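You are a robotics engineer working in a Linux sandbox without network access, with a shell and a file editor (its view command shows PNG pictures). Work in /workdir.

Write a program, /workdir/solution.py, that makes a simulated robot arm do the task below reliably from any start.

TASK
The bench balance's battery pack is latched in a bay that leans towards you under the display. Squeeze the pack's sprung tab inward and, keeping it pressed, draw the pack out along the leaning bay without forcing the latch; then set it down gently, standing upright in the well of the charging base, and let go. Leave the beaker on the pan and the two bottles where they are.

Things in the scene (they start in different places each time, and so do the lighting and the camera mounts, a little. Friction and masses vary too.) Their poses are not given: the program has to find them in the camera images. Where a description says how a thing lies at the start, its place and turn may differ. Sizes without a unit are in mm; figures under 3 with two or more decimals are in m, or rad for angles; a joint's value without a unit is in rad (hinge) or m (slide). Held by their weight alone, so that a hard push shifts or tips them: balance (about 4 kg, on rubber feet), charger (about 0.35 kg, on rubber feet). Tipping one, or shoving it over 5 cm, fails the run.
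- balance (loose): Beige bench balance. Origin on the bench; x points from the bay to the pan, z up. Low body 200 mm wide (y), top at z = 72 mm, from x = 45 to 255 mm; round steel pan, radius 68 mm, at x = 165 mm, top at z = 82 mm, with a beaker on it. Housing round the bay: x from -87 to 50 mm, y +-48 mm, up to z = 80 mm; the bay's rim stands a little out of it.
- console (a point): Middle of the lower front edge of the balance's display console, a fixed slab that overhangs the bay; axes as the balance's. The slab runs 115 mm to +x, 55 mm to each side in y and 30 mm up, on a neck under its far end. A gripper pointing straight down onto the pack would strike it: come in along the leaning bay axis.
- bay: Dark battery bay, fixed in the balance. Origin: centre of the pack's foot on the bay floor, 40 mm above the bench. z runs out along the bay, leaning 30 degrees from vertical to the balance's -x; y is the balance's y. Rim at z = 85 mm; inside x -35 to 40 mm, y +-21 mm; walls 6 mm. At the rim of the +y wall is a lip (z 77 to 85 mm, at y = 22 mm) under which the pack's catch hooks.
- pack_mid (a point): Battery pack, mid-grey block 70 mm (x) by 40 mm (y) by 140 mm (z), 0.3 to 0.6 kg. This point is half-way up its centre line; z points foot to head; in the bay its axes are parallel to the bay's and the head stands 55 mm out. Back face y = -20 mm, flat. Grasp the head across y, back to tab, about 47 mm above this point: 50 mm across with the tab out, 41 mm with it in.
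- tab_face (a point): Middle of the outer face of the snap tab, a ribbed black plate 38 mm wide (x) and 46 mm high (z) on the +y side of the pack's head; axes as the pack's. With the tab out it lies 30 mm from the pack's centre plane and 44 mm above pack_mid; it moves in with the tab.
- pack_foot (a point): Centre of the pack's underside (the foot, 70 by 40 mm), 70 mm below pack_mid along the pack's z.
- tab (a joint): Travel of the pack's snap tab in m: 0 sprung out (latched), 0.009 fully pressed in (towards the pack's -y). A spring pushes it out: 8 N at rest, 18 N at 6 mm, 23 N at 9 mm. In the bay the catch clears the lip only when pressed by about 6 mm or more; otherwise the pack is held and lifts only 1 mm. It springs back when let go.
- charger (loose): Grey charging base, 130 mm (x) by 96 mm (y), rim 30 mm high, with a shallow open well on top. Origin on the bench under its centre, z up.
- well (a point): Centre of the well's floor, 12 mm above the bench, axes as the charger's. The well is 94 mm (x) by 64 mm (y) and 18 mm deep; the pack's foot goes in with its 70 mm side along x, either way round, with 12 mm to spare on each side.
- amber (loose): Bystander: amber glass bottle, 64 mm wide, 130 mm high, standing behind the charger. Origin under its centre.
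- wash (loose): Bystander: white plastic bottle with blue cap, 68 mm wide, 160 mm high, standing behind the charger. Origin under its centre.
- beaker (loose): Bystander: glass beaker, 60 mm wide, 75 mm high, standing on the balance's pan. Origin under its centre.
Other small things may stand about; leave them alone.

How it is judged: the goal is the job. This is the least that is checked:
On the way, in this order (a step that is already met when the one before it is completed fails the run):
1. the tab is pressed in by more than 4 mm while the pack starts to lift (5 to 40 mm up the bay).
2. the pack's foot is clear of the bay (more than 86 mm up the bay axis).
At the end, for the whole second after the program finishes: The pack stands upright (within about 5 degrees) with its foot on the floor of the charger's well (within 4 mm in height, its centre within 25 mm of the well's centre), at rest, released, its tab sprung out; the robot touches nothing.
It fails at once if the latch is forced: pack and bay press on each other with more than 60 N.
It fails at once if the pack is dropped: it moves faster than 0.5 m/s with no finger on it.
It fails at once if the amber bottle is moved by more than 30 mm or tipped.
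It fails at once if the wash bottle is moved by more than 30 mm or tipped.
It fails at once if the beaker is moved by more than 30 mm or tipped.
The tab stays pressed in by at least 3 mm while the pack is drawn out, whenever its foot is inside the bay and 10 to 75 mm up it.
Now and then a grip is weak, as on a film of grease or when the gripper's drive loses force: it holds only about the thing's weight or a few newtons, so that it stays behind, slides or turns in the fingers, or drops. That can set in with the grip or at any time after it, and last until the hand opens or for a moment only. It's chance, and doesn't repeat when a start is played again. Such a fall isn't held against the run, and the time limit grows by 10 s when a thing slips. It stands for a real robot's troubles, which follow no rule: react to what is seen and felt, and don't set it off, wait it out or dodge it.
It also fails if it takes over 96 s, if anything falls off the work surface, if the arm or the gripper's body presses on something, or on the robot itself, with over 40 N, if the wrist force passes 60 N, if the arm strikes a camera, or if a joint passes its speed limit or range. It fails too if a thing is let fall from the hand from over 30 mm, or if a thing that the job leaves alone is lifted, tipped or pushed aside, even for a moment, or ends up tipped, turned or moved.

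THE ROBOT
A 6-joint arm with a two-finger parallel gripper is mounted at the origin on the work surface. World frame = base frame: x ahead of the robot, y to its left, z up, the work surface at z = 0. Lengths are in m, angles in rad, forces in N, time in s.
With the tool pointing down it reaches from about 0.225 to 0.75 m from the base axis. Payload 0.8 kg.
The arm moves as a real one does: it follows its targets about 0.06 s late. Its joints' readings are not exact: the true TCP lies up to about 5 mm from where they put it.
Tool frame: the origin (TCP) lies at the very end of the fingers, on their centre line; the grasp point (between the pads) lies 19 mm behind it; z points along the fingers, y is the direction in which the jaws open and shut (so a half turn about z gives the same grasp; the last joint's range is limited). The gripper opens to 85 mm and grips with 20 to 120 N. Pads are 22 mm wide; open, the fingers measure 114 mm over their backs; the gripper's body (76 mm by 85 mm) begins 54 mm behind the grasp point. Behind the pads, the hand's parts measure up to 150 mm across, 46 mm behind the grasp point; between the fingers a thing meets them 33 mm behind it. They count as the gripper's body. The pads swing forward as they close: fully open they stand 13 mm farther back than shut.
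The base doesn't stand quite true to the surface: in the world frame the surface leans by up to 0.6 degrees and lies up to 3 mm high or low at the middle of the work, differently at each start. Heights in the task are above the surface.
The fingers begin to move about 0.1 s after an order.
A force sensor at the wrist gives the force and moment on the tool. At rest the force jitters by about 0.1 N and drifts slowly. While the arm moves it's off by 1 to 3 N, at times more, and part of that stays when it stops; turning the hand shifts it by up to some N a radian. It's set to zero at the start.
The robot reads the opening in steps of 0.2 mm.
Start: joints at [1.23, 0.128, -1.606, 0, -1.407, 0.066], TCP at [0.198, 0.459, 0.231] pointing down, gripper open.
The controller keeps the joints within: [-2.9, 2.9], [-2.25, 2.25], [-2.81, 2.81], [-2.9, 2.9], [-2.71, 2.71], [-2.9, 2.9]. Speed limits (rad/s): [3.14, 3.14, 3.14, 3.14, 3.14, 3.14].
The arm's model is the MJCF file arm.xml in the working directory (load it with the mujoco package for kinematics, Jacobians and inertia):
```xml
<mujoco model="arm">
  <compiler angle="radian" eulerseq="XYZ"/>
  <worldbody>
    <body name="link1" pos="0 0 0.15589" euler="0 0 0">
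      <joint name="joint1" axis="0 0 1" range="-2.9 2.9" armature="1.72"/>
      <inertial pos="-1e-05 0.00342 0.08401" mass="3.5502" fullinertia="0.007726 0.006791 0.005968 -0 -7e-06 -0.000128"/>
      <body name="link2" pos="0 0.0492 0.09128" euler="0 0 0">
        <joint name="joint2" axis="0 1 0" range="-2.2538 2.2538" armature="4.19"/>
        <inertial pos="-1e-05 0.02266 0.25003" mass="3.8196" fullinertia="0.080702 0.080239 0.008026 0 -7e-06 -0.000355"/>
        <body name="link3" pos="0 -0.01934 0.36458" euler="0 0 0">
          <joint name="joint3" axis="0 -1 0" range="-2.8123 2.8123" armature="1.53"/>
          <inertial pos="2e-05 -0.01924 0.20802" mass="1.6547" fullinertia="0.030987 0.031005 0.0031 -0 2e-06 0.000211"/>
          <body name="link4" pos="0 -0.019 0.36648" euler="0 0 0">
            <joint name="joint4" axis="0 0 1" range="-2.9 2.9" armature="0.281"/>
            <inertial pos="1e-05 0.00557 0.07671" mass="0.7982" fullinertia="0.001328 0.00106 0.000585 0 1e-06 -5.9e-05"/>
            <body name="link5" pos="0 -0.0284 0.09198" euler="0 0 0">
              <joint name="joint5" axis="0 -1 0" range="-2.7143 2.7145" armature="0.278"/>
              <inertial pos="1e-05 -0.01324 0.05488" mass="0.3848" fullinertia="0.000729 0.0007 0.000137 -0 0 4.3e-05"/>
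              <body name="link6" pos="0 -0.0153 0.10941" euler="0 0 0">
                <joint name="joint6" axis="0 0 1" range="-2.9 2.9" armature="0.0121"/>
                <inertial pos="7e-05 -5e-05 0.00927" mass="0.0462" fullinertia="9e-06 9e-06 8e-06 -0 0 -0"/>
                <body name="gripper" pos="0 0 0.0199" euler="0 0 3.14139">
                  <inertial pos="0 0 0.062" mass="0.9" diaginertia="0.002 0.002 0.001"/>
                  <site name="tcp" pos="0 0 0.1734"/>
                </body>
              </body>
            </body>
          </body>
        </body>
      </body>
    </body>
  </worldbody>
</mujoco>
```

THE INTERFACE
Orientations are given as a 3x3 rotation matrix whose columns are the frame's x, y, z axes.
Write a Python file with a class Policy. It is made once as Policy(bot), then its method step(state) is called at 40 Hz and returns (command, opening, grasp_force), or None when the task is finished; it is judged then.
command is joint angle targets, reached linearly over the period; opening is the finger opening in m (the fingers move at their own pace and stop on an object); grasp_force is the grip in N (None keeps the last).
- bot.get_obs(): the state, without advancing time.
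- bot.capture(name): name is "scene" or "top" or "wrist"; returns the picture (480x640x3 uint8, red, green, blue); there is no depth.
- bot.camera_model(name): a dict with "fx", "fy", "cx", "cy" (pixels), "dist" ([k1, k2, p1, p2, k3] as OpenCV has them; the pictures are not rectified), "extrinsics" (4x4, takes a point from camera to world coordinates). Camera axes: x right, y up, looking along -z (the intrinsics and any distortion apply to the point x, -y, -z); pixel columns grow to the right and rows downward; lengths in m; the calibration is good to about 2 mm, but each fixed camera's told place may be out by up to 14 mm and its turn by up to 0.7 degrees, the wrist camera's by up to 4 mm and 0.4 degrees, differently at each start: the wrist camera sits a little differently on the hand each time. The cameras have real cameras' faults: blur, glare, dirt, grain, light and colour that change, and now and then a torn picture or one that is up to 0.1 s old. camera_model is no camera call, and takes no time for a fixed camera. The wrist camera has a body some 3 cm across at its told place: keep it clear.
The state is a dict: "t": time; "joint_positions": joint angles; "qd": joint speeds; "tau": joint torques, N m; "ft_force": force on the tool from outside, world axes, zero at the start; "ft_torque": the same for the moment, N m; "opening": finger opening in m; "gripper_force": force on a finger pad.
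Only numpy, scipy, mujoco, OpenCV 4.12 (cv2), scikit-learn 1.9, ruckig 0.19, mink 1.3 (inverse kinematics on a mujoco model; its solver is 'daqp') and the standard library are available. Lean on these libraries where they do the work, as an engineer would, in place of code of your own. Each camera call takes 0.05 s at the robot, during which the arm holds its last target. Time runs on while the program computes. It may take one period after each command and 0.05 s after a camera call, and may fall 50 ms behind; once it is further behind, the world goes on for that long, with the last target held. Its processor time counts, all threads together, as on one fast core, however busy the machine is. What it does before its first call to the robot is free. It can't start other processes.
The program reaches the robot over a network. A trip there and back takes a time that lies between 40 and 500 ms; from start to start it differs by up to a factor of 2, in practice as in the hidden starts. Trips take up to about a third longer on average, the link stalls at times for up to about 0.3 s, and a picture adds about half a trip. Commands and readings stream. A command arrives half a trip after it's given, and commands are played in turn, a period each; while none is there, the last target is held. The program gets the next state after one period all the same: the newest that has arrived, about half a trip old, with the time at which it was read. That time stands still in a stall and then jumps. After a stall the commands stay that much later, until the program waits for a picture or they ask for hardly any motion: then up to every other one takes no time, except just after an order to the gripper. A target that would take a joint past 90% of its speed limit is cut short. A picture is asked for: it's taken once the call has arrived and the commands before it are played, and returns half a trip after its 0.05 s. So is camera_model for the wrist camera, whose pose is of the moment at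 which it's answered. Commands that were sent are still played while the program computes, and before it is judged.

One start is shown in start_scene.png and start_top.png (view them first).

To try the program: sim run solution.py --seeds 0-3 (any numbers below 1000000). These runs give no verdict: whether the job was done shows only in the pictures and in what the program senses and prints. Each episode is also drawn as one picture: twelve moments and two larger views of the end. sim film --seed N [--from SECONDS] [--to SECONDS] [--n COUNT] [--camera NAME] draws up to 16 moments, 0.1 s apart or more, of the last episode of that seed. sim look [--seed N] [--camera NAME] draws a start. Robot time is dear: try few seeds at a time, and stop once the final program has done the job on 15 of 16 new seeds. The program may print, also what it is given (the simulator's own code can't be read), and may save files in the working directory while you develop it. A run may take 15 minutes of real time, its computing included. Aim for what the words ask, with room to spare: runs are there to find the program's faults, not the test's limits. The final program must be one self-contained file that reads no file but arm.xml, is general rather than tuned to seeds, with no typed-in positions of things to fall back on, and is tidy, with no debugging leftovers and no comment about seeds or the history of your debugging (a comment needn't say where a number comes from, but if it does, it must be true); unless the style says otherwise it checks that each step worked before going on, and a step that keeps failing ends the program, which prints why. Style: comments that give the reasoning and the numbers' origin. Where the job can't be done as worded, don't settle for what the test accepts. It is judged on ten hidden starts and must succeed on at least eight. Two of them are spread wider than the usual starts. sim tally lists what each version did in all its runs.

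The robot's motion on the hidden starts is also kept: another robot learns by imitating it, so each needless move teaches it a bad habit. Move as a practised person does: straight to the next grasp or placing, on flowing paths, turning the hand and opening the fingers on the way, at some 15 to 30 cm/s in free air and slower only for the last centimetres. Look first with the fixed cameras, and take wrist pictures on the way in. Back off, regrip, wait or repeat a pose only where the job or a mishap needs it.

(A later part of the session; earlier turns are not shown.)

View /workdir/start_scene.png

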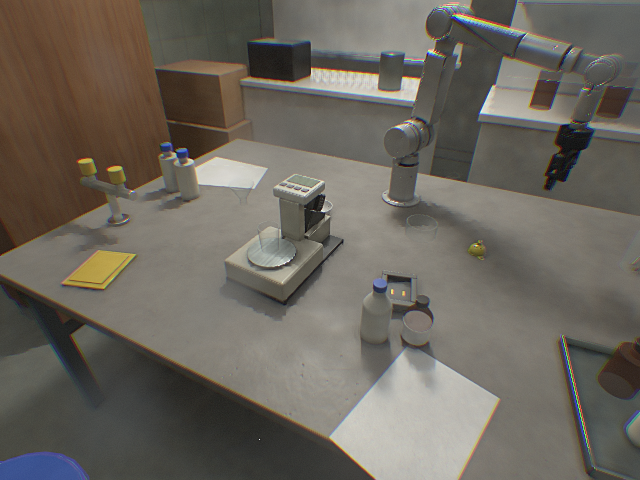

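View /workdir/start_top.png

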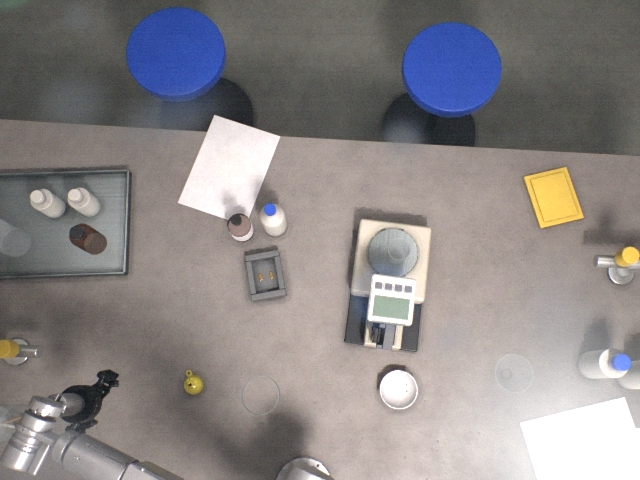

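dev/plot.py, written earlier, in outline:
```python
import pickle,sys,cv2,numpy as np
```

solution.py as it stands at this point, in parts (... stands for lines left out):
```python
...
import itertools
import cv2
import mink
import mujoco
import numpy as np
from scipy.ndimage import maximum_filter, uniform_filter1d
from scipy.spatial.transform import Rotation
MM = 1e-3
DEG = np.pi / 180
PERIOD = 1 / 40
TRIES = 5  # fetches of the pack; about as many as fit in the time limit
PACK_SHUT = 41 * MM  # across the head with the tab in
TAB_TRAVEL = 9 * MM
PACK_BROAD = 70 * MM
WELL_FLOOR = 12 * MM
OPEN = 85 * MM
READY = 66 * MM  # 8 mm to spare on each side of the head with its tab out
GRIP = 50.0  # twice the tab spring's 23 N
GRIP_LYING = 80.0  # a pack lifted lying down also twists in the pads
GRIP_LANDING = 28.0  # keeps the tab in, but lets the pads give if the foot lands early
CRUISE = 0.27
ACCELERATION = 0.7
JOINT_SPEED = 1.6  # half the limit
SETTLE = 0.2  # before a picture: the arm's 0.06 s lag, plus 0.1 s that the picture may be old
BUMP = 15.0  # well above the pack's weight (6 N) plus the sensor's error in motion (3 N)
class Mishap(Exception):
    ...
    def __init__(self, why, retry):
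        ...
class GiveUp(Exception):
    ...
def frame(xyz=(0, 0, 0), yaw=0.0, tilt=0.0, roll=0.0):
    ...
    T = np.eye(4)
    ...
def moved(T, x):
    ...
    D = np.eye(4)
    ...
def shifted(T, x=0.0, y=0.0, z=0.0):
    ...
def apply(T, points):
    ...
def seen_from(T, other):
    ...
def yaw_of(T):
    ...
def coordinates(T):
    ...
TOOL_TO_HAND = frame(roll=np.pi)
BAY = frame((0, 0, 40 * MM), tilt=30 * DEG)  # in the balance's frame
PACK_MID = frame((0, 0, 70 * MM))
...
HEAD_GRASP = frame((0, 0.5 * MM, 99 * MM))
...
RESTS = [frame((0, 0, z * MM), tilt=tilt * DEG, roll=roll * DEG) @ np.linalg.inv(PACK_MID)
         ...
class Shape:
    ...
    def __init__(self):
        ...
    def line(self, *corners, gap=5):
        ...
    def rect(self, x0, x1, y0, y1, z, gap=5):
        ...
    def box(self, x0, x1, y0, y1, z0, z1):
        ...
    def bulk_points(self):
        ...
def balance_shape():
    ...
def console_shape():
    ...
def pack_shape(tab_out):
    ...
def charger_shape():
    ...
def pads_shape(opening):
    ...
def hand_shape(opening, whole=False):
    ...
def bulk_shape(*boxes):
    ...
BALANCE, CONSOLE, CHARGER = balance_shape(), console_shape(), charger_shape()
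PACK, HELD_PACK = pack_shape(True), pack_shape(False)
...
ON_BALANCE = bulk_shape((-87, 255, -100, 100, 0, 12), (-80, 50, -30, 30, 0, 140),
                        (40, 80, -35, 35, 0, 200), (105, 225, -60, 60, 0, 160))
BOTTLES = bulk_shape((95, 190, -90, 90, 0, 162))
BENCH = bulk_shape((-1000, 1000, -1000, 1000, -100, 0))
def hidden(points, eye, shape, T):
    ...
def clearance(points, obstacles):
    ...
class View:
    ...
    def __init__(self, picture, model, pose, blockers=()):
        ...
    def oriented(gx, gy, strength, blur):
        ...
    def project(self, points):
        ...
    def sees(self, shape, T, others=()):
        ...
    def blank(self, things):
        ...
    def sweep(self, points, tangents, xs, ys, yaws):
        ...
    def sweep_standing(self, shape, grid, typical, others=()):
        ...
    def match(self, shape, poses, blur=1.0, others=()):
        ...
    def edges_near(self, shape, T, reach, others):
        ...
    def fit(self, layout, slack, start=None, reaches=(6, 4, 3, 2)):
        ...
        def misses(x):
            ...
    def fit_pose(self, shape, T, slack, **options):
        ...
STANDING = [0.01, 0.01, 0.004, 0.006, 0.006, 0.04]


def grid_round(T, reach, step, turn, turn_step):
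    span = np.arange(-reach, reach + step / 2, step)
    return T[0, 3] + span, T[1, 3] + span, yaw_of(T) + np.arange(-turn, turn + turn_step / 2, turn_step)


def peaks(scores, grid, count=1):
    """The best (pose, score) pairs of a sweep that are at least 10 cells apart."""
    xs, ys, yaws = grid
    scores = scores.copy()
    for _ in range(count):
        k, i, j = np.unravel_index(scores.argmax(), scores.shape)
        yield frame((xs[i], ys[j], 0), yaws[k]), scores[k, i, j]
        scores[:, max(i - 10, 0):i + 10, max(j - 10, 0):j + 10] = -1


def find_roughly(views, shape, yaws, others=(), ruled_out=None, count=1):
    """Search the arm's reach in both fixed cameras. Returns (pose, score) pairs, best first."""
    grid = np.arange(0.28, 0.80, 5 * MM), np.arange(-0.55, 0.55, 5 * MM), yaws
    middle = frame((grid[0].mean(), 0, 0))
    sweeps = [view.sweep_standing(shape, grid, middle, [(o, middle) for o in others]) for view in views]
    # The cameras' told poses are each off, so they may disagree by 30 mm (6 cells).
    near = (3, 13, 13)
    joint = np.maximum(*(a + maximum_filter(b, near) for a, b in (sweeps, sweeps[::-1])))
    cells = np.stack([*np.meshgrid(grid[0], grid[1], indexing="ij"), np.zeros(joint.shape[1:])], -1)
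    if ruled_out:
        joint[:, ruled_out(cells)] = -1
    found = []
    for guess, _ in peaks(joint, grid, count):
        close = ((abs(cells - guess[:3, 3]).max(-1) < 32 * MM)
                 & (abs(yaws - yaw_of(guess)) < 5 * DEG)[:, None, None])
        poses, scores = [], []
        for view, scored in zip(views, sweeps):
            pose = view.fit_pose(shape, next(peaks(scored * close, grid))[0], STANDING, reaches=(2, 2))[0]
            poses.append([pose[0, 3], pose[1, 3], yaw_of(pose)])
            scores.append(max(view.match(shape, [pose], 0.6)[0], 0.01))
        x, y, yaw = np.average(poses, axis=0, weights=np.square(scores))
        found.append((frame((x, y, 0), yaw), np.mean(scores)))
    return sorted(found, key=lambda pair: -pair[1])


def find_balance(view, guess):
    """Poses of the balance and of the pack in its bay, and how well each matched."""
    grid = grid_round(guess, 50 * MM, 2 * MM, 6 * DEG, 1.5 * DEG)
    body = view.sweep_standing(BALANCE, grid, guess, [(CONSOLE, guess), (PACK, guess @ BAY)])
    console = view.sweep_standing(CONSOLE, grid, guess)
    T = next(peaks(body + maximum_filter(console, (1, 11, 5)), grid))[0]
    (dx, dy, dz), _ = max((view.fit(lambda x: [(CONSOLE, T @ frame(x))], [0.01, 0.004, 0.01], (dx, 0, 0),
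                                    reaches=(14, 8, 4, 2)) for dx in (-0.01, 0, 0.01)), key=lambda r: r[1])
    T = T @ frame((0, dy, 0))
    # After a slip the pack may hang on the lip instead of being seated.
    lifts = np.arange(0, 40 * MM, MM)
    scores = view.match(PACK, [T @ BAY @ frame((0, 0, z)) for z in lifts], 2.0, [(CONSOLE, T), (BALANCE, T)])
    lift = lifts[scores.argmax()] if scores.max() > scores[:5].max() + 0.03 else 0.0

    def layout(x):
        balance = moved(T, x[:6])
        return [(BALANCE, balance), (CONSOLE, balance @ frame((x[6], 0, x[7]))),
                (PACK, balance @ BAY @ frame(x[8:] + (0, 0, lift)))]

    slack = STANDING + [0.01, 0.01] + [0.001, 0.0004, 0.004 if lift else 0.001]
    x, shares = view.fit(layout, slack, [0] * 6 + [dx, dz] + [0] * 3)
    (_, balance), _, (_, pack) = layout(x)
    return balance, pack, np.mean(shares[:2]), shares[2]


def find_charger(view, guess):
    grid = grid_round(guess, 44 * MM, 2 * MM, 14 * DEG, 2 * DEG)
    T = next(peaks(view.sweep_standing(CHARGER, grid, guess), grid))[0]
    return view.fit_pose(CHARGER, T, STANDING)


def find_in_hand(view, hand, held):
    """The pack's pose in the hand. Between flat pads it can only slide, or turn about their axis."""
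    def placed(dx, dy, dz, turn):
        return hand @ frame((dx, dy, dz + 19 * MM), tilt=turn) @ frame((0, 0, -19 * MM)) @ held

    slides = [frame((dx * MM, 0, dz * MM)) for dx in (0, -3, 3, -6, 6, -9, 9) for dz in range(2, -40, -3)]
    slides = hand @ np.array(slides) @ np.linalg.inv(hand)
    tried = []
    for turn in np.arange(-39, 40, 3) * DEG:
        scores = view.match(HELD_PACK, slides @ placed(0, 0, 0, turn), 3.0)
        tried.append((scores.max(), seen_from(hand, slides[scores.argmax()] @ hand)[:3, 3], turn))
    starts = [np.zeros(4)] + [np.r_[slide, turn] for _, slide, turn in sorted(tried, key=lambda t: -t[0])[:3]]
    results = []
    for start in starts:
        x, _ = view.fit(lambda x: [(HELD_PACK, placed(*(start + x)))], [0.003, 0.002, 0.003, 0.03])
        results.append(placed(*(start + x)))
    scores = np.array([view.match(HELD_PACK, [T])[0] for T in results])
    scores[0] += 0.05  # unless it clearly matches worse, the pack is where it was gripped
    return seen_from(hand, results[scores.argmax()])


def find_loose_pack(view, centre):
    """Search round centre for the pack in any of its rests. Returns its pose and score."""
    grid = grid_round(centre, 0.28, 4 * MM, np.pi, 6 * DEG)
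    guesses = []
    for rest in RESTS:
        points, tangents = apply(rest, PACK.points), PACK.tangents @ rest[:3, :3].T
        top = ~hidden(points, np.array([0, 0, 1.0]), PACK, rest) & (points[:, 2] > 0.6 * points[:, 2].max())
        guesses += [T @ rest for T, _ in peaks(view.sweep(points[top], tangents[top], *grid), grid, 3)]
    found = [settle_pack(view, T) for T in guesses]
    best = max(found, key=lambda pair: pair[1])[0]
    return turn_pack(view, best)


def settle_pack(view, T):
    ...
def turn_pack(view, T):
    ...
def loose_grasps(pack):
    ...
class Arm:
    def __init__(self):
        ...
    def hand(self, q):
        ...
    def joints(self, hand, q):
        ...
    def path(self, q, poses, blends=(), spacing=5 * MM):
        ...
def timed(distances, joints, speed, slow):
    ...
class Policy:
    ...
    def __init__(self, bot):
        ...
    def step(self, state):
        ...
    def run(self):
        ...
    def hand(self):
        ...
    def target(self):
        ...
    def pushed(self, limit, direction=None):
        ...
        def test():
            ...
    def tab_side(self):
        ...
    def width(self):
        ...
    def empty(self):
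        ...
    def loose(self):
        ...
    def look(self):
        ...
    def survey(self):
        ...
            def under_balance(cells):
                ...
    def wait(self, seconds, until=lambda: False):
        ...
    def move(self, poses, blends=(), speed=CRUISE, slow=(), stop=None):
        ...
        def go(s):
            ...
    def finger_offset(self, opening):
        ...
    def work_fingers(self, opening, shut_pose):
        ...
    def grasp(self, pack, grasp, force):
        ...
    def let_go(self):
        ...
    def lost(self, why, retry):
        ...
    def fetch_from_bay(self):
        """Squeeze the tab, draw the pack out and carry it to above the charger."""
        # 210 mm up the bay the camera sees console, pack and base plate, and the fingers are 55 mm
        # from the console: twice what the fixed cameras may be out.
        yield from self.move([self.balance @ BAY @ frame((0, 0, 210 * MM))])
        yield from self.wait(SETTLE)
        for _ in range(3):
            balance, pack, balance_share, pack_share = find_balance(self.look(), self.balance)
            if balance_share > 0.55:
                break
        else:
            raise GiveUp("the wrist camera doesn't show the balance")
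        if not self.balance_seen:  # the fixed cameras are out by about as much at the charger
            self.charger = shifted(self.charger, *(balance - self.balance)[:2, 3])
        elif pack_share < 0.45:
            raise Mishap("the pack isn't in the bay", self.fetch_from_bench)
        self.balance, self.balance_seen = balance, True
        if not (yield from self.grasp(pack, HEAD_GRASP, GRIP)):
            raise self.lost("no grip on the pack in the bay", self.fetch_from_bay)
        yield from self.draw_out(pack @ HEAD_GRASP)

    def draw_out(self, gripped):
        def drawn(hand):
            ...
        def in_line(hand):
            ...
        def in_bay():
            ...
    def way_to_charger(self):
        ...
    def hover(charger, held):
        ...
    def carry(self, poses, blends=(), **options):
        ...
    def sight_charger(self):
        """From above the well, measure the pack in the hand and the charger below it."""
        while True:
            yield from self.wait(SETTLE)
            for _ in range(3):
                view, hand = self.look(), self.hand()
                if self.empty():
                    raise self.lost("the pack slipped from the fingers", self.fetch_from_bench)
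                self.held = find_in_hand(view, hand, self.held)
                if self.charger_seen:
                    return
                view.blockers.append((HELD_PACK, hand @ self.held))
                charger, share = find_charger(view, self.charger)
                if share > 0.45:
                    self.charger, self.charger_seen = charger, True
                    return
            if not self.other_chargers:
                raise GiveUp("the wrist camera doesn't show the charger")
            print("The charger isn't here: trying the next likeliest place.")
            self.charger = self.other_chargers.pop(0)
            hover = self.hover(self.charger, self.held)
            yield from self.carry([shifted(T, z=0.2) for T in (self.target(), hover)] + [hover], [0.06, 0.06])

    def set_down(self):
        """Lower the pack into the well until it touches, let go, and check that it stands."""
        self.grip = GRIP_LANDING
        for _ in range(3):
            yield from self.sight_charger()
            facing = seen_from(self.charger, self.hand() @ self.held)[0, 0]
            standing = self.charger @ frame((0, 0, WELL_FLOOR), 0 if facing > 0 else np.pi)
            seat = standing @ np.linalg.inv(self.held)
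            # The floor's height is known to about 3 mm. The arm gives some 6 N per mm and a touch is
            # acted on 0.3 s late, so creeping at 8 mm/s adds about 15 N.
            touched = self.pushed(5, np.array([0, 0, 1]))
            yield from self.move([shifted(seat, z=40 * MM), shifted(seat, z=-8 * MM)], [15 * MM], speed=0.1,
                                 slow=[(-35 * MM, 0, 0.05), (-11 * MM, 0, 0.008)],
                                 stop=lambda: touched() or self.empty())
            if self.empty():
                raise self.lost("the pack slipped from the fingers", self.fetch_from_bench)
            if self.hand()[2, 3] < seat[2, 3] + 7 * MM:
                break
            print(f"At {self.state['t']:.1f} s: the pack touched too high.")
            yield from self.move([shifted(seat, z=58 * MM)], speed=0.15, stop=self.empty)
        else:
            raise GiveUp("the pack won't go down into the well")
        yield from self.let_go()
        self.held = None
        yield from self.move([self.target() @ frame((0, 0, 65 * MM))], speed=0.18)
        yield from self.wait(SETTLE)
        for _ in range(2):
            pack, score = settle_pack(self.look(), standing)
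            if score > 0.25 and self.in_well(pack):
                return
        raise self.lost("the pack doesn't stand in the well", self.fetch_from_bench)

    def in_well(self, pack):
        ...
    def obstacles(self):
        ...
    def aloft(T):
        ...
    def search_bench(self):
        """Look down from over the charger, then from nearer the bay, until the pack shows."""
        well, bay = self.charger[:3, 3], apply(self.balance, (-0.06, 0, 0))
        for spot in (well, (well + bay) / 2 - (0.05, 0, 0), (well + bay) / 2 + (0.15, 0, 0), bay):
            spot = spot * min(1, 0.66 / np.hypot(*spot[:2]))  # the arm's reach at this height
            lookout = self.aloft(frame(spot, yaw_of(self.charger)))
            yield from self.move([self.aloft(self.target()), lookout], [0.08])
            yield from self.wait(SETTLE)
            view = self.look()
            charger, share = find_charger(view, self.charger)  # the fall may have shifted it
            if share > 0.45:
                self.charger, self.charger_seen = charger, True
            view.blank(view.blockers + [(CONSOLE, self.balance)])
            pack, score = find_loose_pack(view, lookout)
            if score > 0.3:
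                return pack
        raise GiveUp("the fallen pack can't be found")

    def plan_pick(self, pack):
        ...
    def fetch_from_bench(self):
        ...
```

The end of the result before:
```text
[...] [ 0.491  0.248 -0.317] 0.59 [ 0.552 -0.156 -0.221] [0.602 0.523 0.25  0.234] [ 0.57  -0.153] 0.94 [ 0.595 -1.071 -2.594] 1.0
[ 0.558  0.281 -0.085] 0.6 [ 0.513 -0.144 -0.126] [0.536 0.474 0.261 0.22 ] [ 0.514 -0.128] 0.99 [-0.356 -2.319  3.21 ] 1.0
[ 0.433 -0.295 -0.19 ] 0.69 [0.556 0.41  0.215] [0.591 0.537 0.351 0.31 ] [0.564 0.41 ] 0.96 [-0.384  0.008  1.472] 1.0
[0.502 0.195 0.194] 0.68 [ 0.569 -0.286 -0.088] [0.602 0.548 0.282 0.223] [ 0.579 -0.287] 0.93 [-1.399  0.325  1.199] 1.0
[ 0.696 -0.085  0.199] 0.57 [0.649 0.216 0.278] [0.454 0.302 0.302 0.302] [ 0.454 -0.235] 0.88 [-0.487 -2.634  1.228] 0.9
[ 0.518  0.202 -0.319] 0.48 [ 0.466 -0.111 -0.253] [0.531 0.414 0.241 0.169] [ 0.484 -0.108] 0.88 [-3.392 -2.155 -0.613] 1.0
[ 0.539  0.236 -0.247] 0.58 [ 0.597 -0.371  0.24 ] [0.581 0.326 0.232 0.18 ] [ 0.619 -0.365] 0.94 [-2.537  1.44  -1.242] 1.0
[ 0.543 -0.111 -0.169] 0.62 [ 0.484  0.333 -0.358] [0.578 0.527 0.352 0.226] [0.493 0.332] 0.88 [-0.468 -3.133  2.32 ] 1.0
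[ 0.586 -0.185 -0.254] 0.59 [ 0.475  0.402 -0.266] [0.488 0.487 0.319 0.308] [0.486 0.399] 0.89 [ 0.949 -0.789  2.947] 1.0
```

```bash
cd /workdir; python - <<'E'
s=open('solution.py').read()
s=s.replace('''def peaks(scores, grid, count=1):
    """The best (pose, score) pairs of a sweep that are at least 10 cells apart."""''','''def peaks(scores, grid, count=1, apart=10):
    """The best (pose, score) pairs of a sweep that are at least so many cells apart."""''').replace("max(i - 10, 0):i + 10, max(j - 10, 0):j + 10","max(i - apart, 0):i + apart, max(j - apart, 0):j + apart").replace("peaks(joint, grid, count)","peaks(joint, grid, count, apart=18)")
open('solution.py','w').write(s)
E
cat >> dev/shim.py <<'E'
np.set_printoptions(precision=1,suppress=True,linewidth=200)
def _c(T):
    r=Rotation.from_matrix(T[:3,:3]).as_rotvec();return np.r_[T[:3,3]*1e3,r/DEG]
def _wrap(name,show):
    f=globals()[name]
    def g(*a,**k):
        r=f(*a,**k);print(name,*show(r,*a));return r
    globals()[name]=g
_wrap('find_balance',lambda r,v,g:(_c(seen_from(g,r[0])),_c(seen_from(r[0]@BAY,r[1])),round(r[2],2),round(r[3],2)))
_wrap('find_charger',lambda r,v,g:(_c(seen_from(g,r[0])),round(r[1],2)))
_wrap('find_in_hand',lambda r,v,h,g:(_c(seen_from(g,r)),round(v.match(HELD_PACK,[h@r])[0],2)))
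_wrap('find_loose_pack',lambda r,v,g:(r[0][:3,3]*1e3,r[0][2,:3],round(r[1],2)))
_iw=_Base.in_well
def _in(s,p): print('in_well',_c(seen_from(s.charger,p)));return _iw(s,p)
_Base.in_well=_in
_lg=_Base.let_go
def _l(s):
    print('let_go t %.1f foot'%s.state['t'],_c(seen_from(s.charger,s.hand()@s.held)),s.state['ft_force']);yield from _lg(s)
_Base.let_go=_l
E
cat > dev/go.sh <<'E'
#!/bin/bash
cd /workdir; cat solution.py dev/shim.py $2 > dev/t.py; sim run dev/t.py --seeds $1 | tee /tmp/o; cat /tmp/o >> dev/all.log
E
cat > dev/pl.py <<'E'
import re,sys,cv2,numpy as np;sys.path.insert(0,'dev')
from plot import plot
for s,f in re.findall(r'seed (\d+): .*?(/workdir/data/\S+)',open('/tmp/o').read(),re.S): cv2.imwrite(f'pics/p{s}.png',plot(f))
E
chmod +x dev/go.sh; dev/go.sh 6-9; python dev/pl.py
```

```text
seed 6: ran (15.23 s, 1.0 s of it while the program computed)
  peaks (forces smoothed over 0.04 s; joint_speed as a share of its limit): {'wrist_N': 10.41, 'joint_speed': 0.32}
  printed:
    /workdir/data/r_1799220711846142.pkl
    find_balance [ 9.   2.   3.9  0.1 -0.4 -0.3] [ 0.4 -0.  -0.6 -0.  -0.  -0. ] 0.93 0.53
    find_in_hand [-2.1  0.5 -1.6  0.   0.3  0. ] 0.55
    find_charger [-18.3   1.4   1.2  -0.   -0.   -1.9] 0.66
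    let_go t 11.8 foot [ 0.2 -0.  11.6 -0.  -0.  -0. ] [-0.7 -0.3  2.3]
    in_well [ 1.6 -0.5 12.9  0.4 -0.2 -0.2]
    Done: the pack stands in the well.
seed 7: ran (18.32 s, 0.95 s of it while the program computed)
  peaks (forces smoothed over 0.04 s; joint_speed as a share of its limit): {'wrist_N': 11.13, 'joint_speed': 0.38}
  printed:
    /workdir/data/r_1799220711922281.pkl
    find_balance [-1.2 -9.  -1.2  0.   0.2 -0.6] [ 1.2  0.3 -0.3  0.   0.   0. ] 0.85 0.66
    find_in_hand [ 0.7  0.4 -5.8  0.  -0.6 -0. ] 0.6
    find_charger [10.9 -2.9  0.2  0.  -0.   0.1] 0.73
    let_go t 14.6 foot [ 0.7  0.2 14.1  0.  -0.1 -0. ] [-1.2 -1.1  2. ]
    in_well [ 1.8 -0.8 14.1  0.2 -0.6  0.9]
    Done: the pack stands in the well.
seed 8: ran (16.34 s, 0.89 s of it while the program computed)
  peaks (forces smoothed over 0.04 s; joint_speed as a share of its limit): {'wrist_N': 11.66, 'joint_speed': 0.31}
  printed:
    /workdir/data/r_1799220711873162.pkl
    find_balance [-2.7  5.5 -0.  -0.2 -0.3  0.2] [-0.1  0.  -0.6  0.   0.   0. ] 0.97 0.72
    find_in_hand [-0.9  0.3 -2.5 -0.  -0.1 -0. ] 0.58
    find_charger [-1.8 -8.6 -2.1  0.   0.  -2.5] 0.66
    let_go t 12.7 foot [ 0.5 -0.3 11.6 -0.  -0.1 -0. ] [-1.2  1.1  2. ]
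    in_well [ 2.3 -1.8 12.2 -0.4 -0.2 -0.2]
    Done: the pack stands in the well.
seed 9: ran (16.05 s, 1.08 s of it while the program computed)
  peaks (forces smoothed over 0.04 s; joint_speed as a share of its limit): {'wrist_N': 8.11, 'joint_speed': 0.26}
  printed:
    /workdir/data/r_1799220711766824.pkl
    find_balance [ -1.3 -10.1  -0.9  -0.4  -0.1  -0.7] [-0.1  0.4 -0.2 -0.  -0.  -0. ] 0.97 0.82
    find_in_hand [-1.1  0.2 -2.3 -0.  -0.3  0. ] 0.54
    find_charger [-2.  20.3 -1.4 -0.   0.   0.7] 0.62
    let_go t 12.7 foot [ 0.5 -0.1  9.2 -0.  -0.1  0. ] [-1.8 -0.8  0.7]
    in_well [ 2.3 -1.2 10.2 -0.2 -0.2  0.4]
    Done: the pack stands in the well.
seed 6 drawn, picture: /workdir/pics/film_26_6.png
seed 7 drawn, picture: /workdir/pics/film_26_7.png
seed 8 drawn, picture: /workdir/pics/film_26_8.png
seed 9 drawn, picture: /workdir/pics/film_26_9.png
4 run
```

View /workdir/pics/p7.png

View /workdir/pics/p6.png

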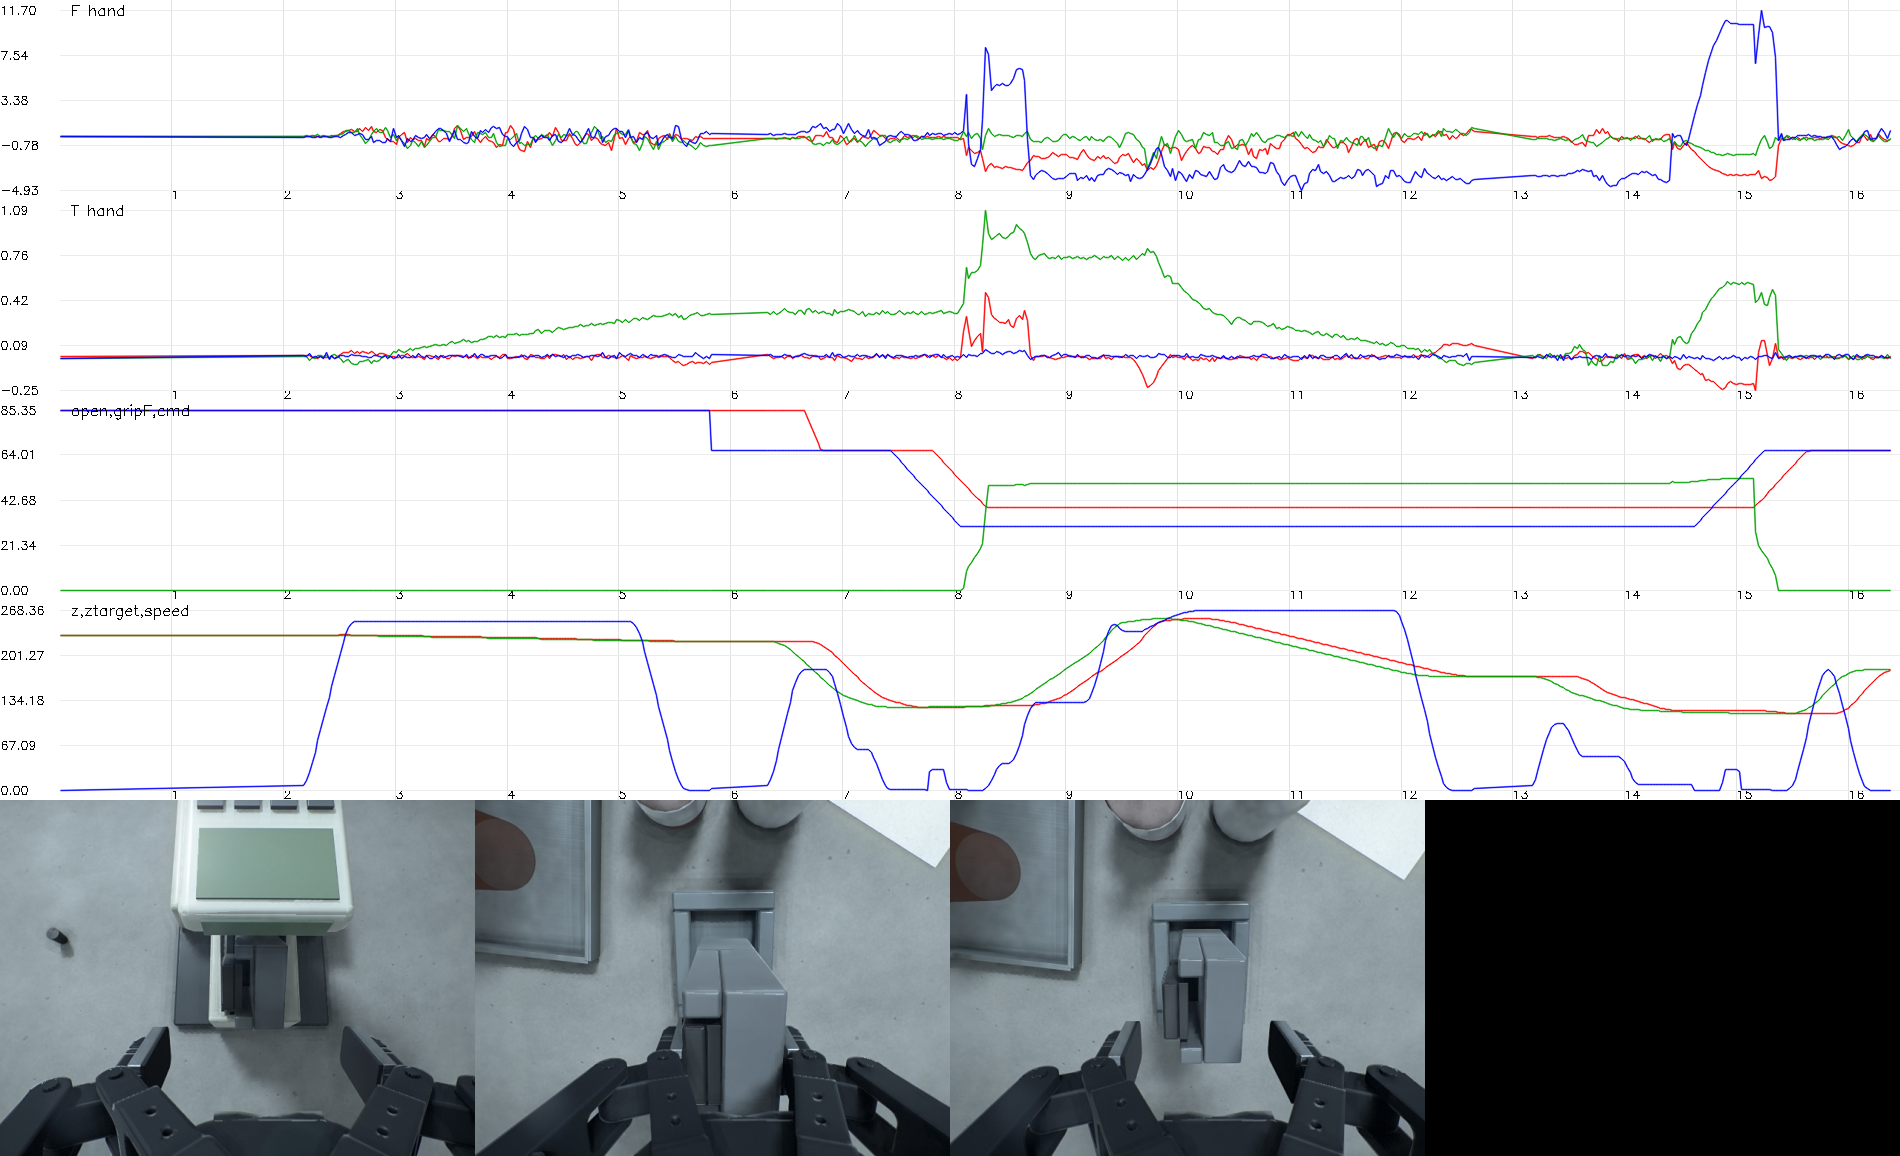

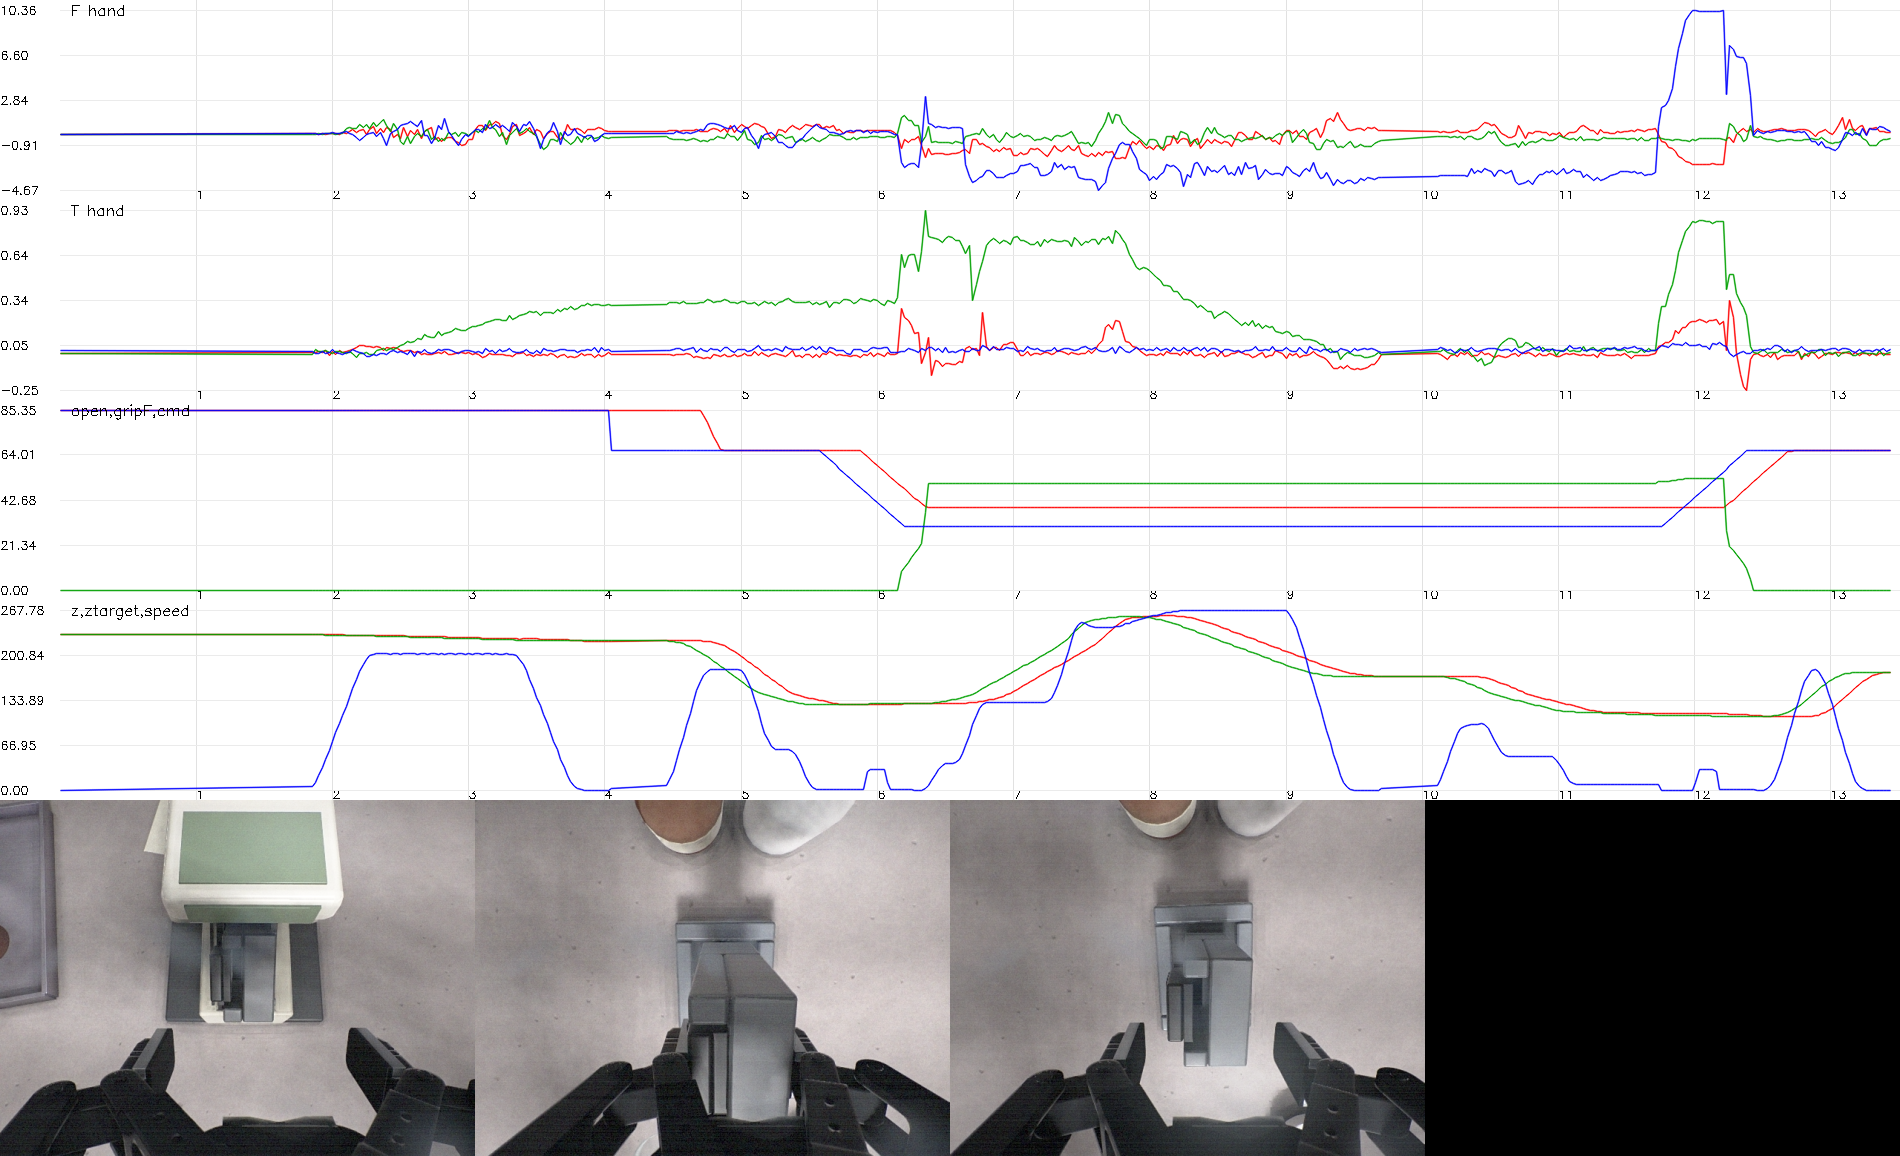

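```bash
cd /workdir; python - <<'E'
s=open('solution.py').read()
s=s.replace("        self.grip = GRIP_LANDING\n","        # The gripper takes up a new force only with a new order, so the opening asked for changes too.\n        self.opening, self.grip = self.opening - MM, GRIP_LANDING\n")
open('solution.py','w').write(s)
E
cat > dev/inj.py <<'E'
_P2=Policy
class Policy(_P2):
    n=0
    def step(s,st):
        r=_P2.step(s,st)
        if r is None or s.held is None and not s.n: return r
        loc=seen_from(s.balance@BAY,s.target())[:3,3] 
        if s.n or (s.opening<.035 and TRIG(s,loc)):
            s.n+=1
            if s.n==1: print('INJECT',st['t'])
            if s.n<=DUR and not getattr(s,'over',0):
                if r[1]>.055: s.over=1
                else: return r[0],VAL,r[2]
        return r
E
mk(){ (echo "TRIG=lambda s,loc:$2;DUR=$3;VAL=$4"; cat dev/inj.py) > dev/i_$1.py; }
mk drop "abs(loc[1])>.13" 10 .06
mk drop2 "abs(loc[1])>.2" 10 .06
mk weak "loc[2]>.125" 400 .0485
mk stay "loc[2]>.103" 22 .056
mk slide "abs(loc[1])>.03" 7 .0485
mk hover "s.charger_seen" 10 .06
dev/go.sh 10-12 dev/i_drop.py; python dev/pl.py
```

```text
seed 10: ran (14.94 s, 2.03 s of it while the program computed)
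  peaks (forces smoothed over 0.04 s; joint_speed as a share of its limit): {'wrist_N': 6.9, 'joint_speed': 0.43}
  printed:
    /workdir/data/r_1799220767855180.pkl
    find_balance [12.4 -9.1  3.9  0.2 -0.3 -0.2] [ 0.6  0.2 -0.4 -0.  -0.   0. ] 0.85 0.64
    INJECT 8.7
    At 10.0 s: the pack slipped from the fingers.
    find_charger [-6.7 -2.1 -1.6 -0.  -0.  -0.4] 0.72
    find_loose_pack [ 512.7 -413.    36.6] [-0.1 -1.   0. ] 0.56
    in_well [-92.   -5.9  38.2 -64.3  70.  -64.7]
    Giving up: the pack lies where the hand can't take it.
seed 11: ran (14.15 s, 2.23 s of it while the program computed)
  peaks (forces smoothed over 0.04 s; joint_speed as a share of its limit): {'wrist_N': 6.39, 'joint_speed': 0.34}
  printed:
    /workdir/data/r_1799220767784305.pkl
    find_balance [ 9.4  7.9 -3.  -0.3 -0.2 -0.8] [ 0.8 -0.1 -0.4  0.   0.   0. ] 0.96 0.53
    INJECT 8.5417
    At 9.8 s: the pack slipped from the fingers.
    find_charger [-7.8 -9.9  1.9  0.   0.  -0.6] 0.57
    find_loose_pack [ 529.7 -114.9  131.7] [ 0.1 -0.  -1. ] 0.66
    in_well [  59.9   15.4  129.9  122.6 -128.6    4.1]
    Giving up: the pack lies where the hand can't take it.
seed 12: ran (25.15 s, 3.5 s of it while the program computed)
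  peaks (forces smoothed over 0.04 s; joint_speed as a share of its limit): {'wrist_N': 9.74, 'joint_speed': 0.34}
  printed:
    /workdir/data/r_1799220767943670.pkl
    find_balance [  0.  -14.7   2.4  -0.4  -0.2   1.3] [ 0.2  0.2 -0.   0.  -0.   0. ] 0.86 0.63
    INJECT 9.3583
    At 10.6 s: the pack slipped from the fingers.
    find_charger [ 6.5 -7.1 -0.5 -0.   0.  -1. ] 0.69
    find_loose_pack [573.4 361.4  40.1] [ 0.  -1.   0.3] 0.58
    in_well [ 99.2  10.3  40.7 -57.3 -58.7  75.9]
    At 17.9 s: the squeeze failed.
    let_go t 17.9 foot [ 96.1  10.   38.2 -66.7 -66.2  73.2] [-0.   0.2  0.2]
    At 19.2 s: the squeeze failed.
    let_go t 19.2 foot [ 96.2  10.1  38.5 -66.7 -66.2  73.2] [-0.1  0.1  0.2]
    At 20.8 s: no grip on the fallen pack.
    find_charger [-0.6  0.1  2.3  0.   0.   0.9] 0.59
    find_loose_pack [491.3 373.1 138.2] [-0. -0. -1.] 0.77
    in_well [  17.5   -1.7  136.4 -179.2   -0.4    4.3]
    Giving up: the pack lies where the hand can't take it.
seed 10 drawn, picture: /workdir/pics/film_29_10.png
seed 11 drawn, picture: /workdir/pics/film_29_11.png
seed 12 drawn, picture: /workdir/pics/film_29_12.png
3 run
```

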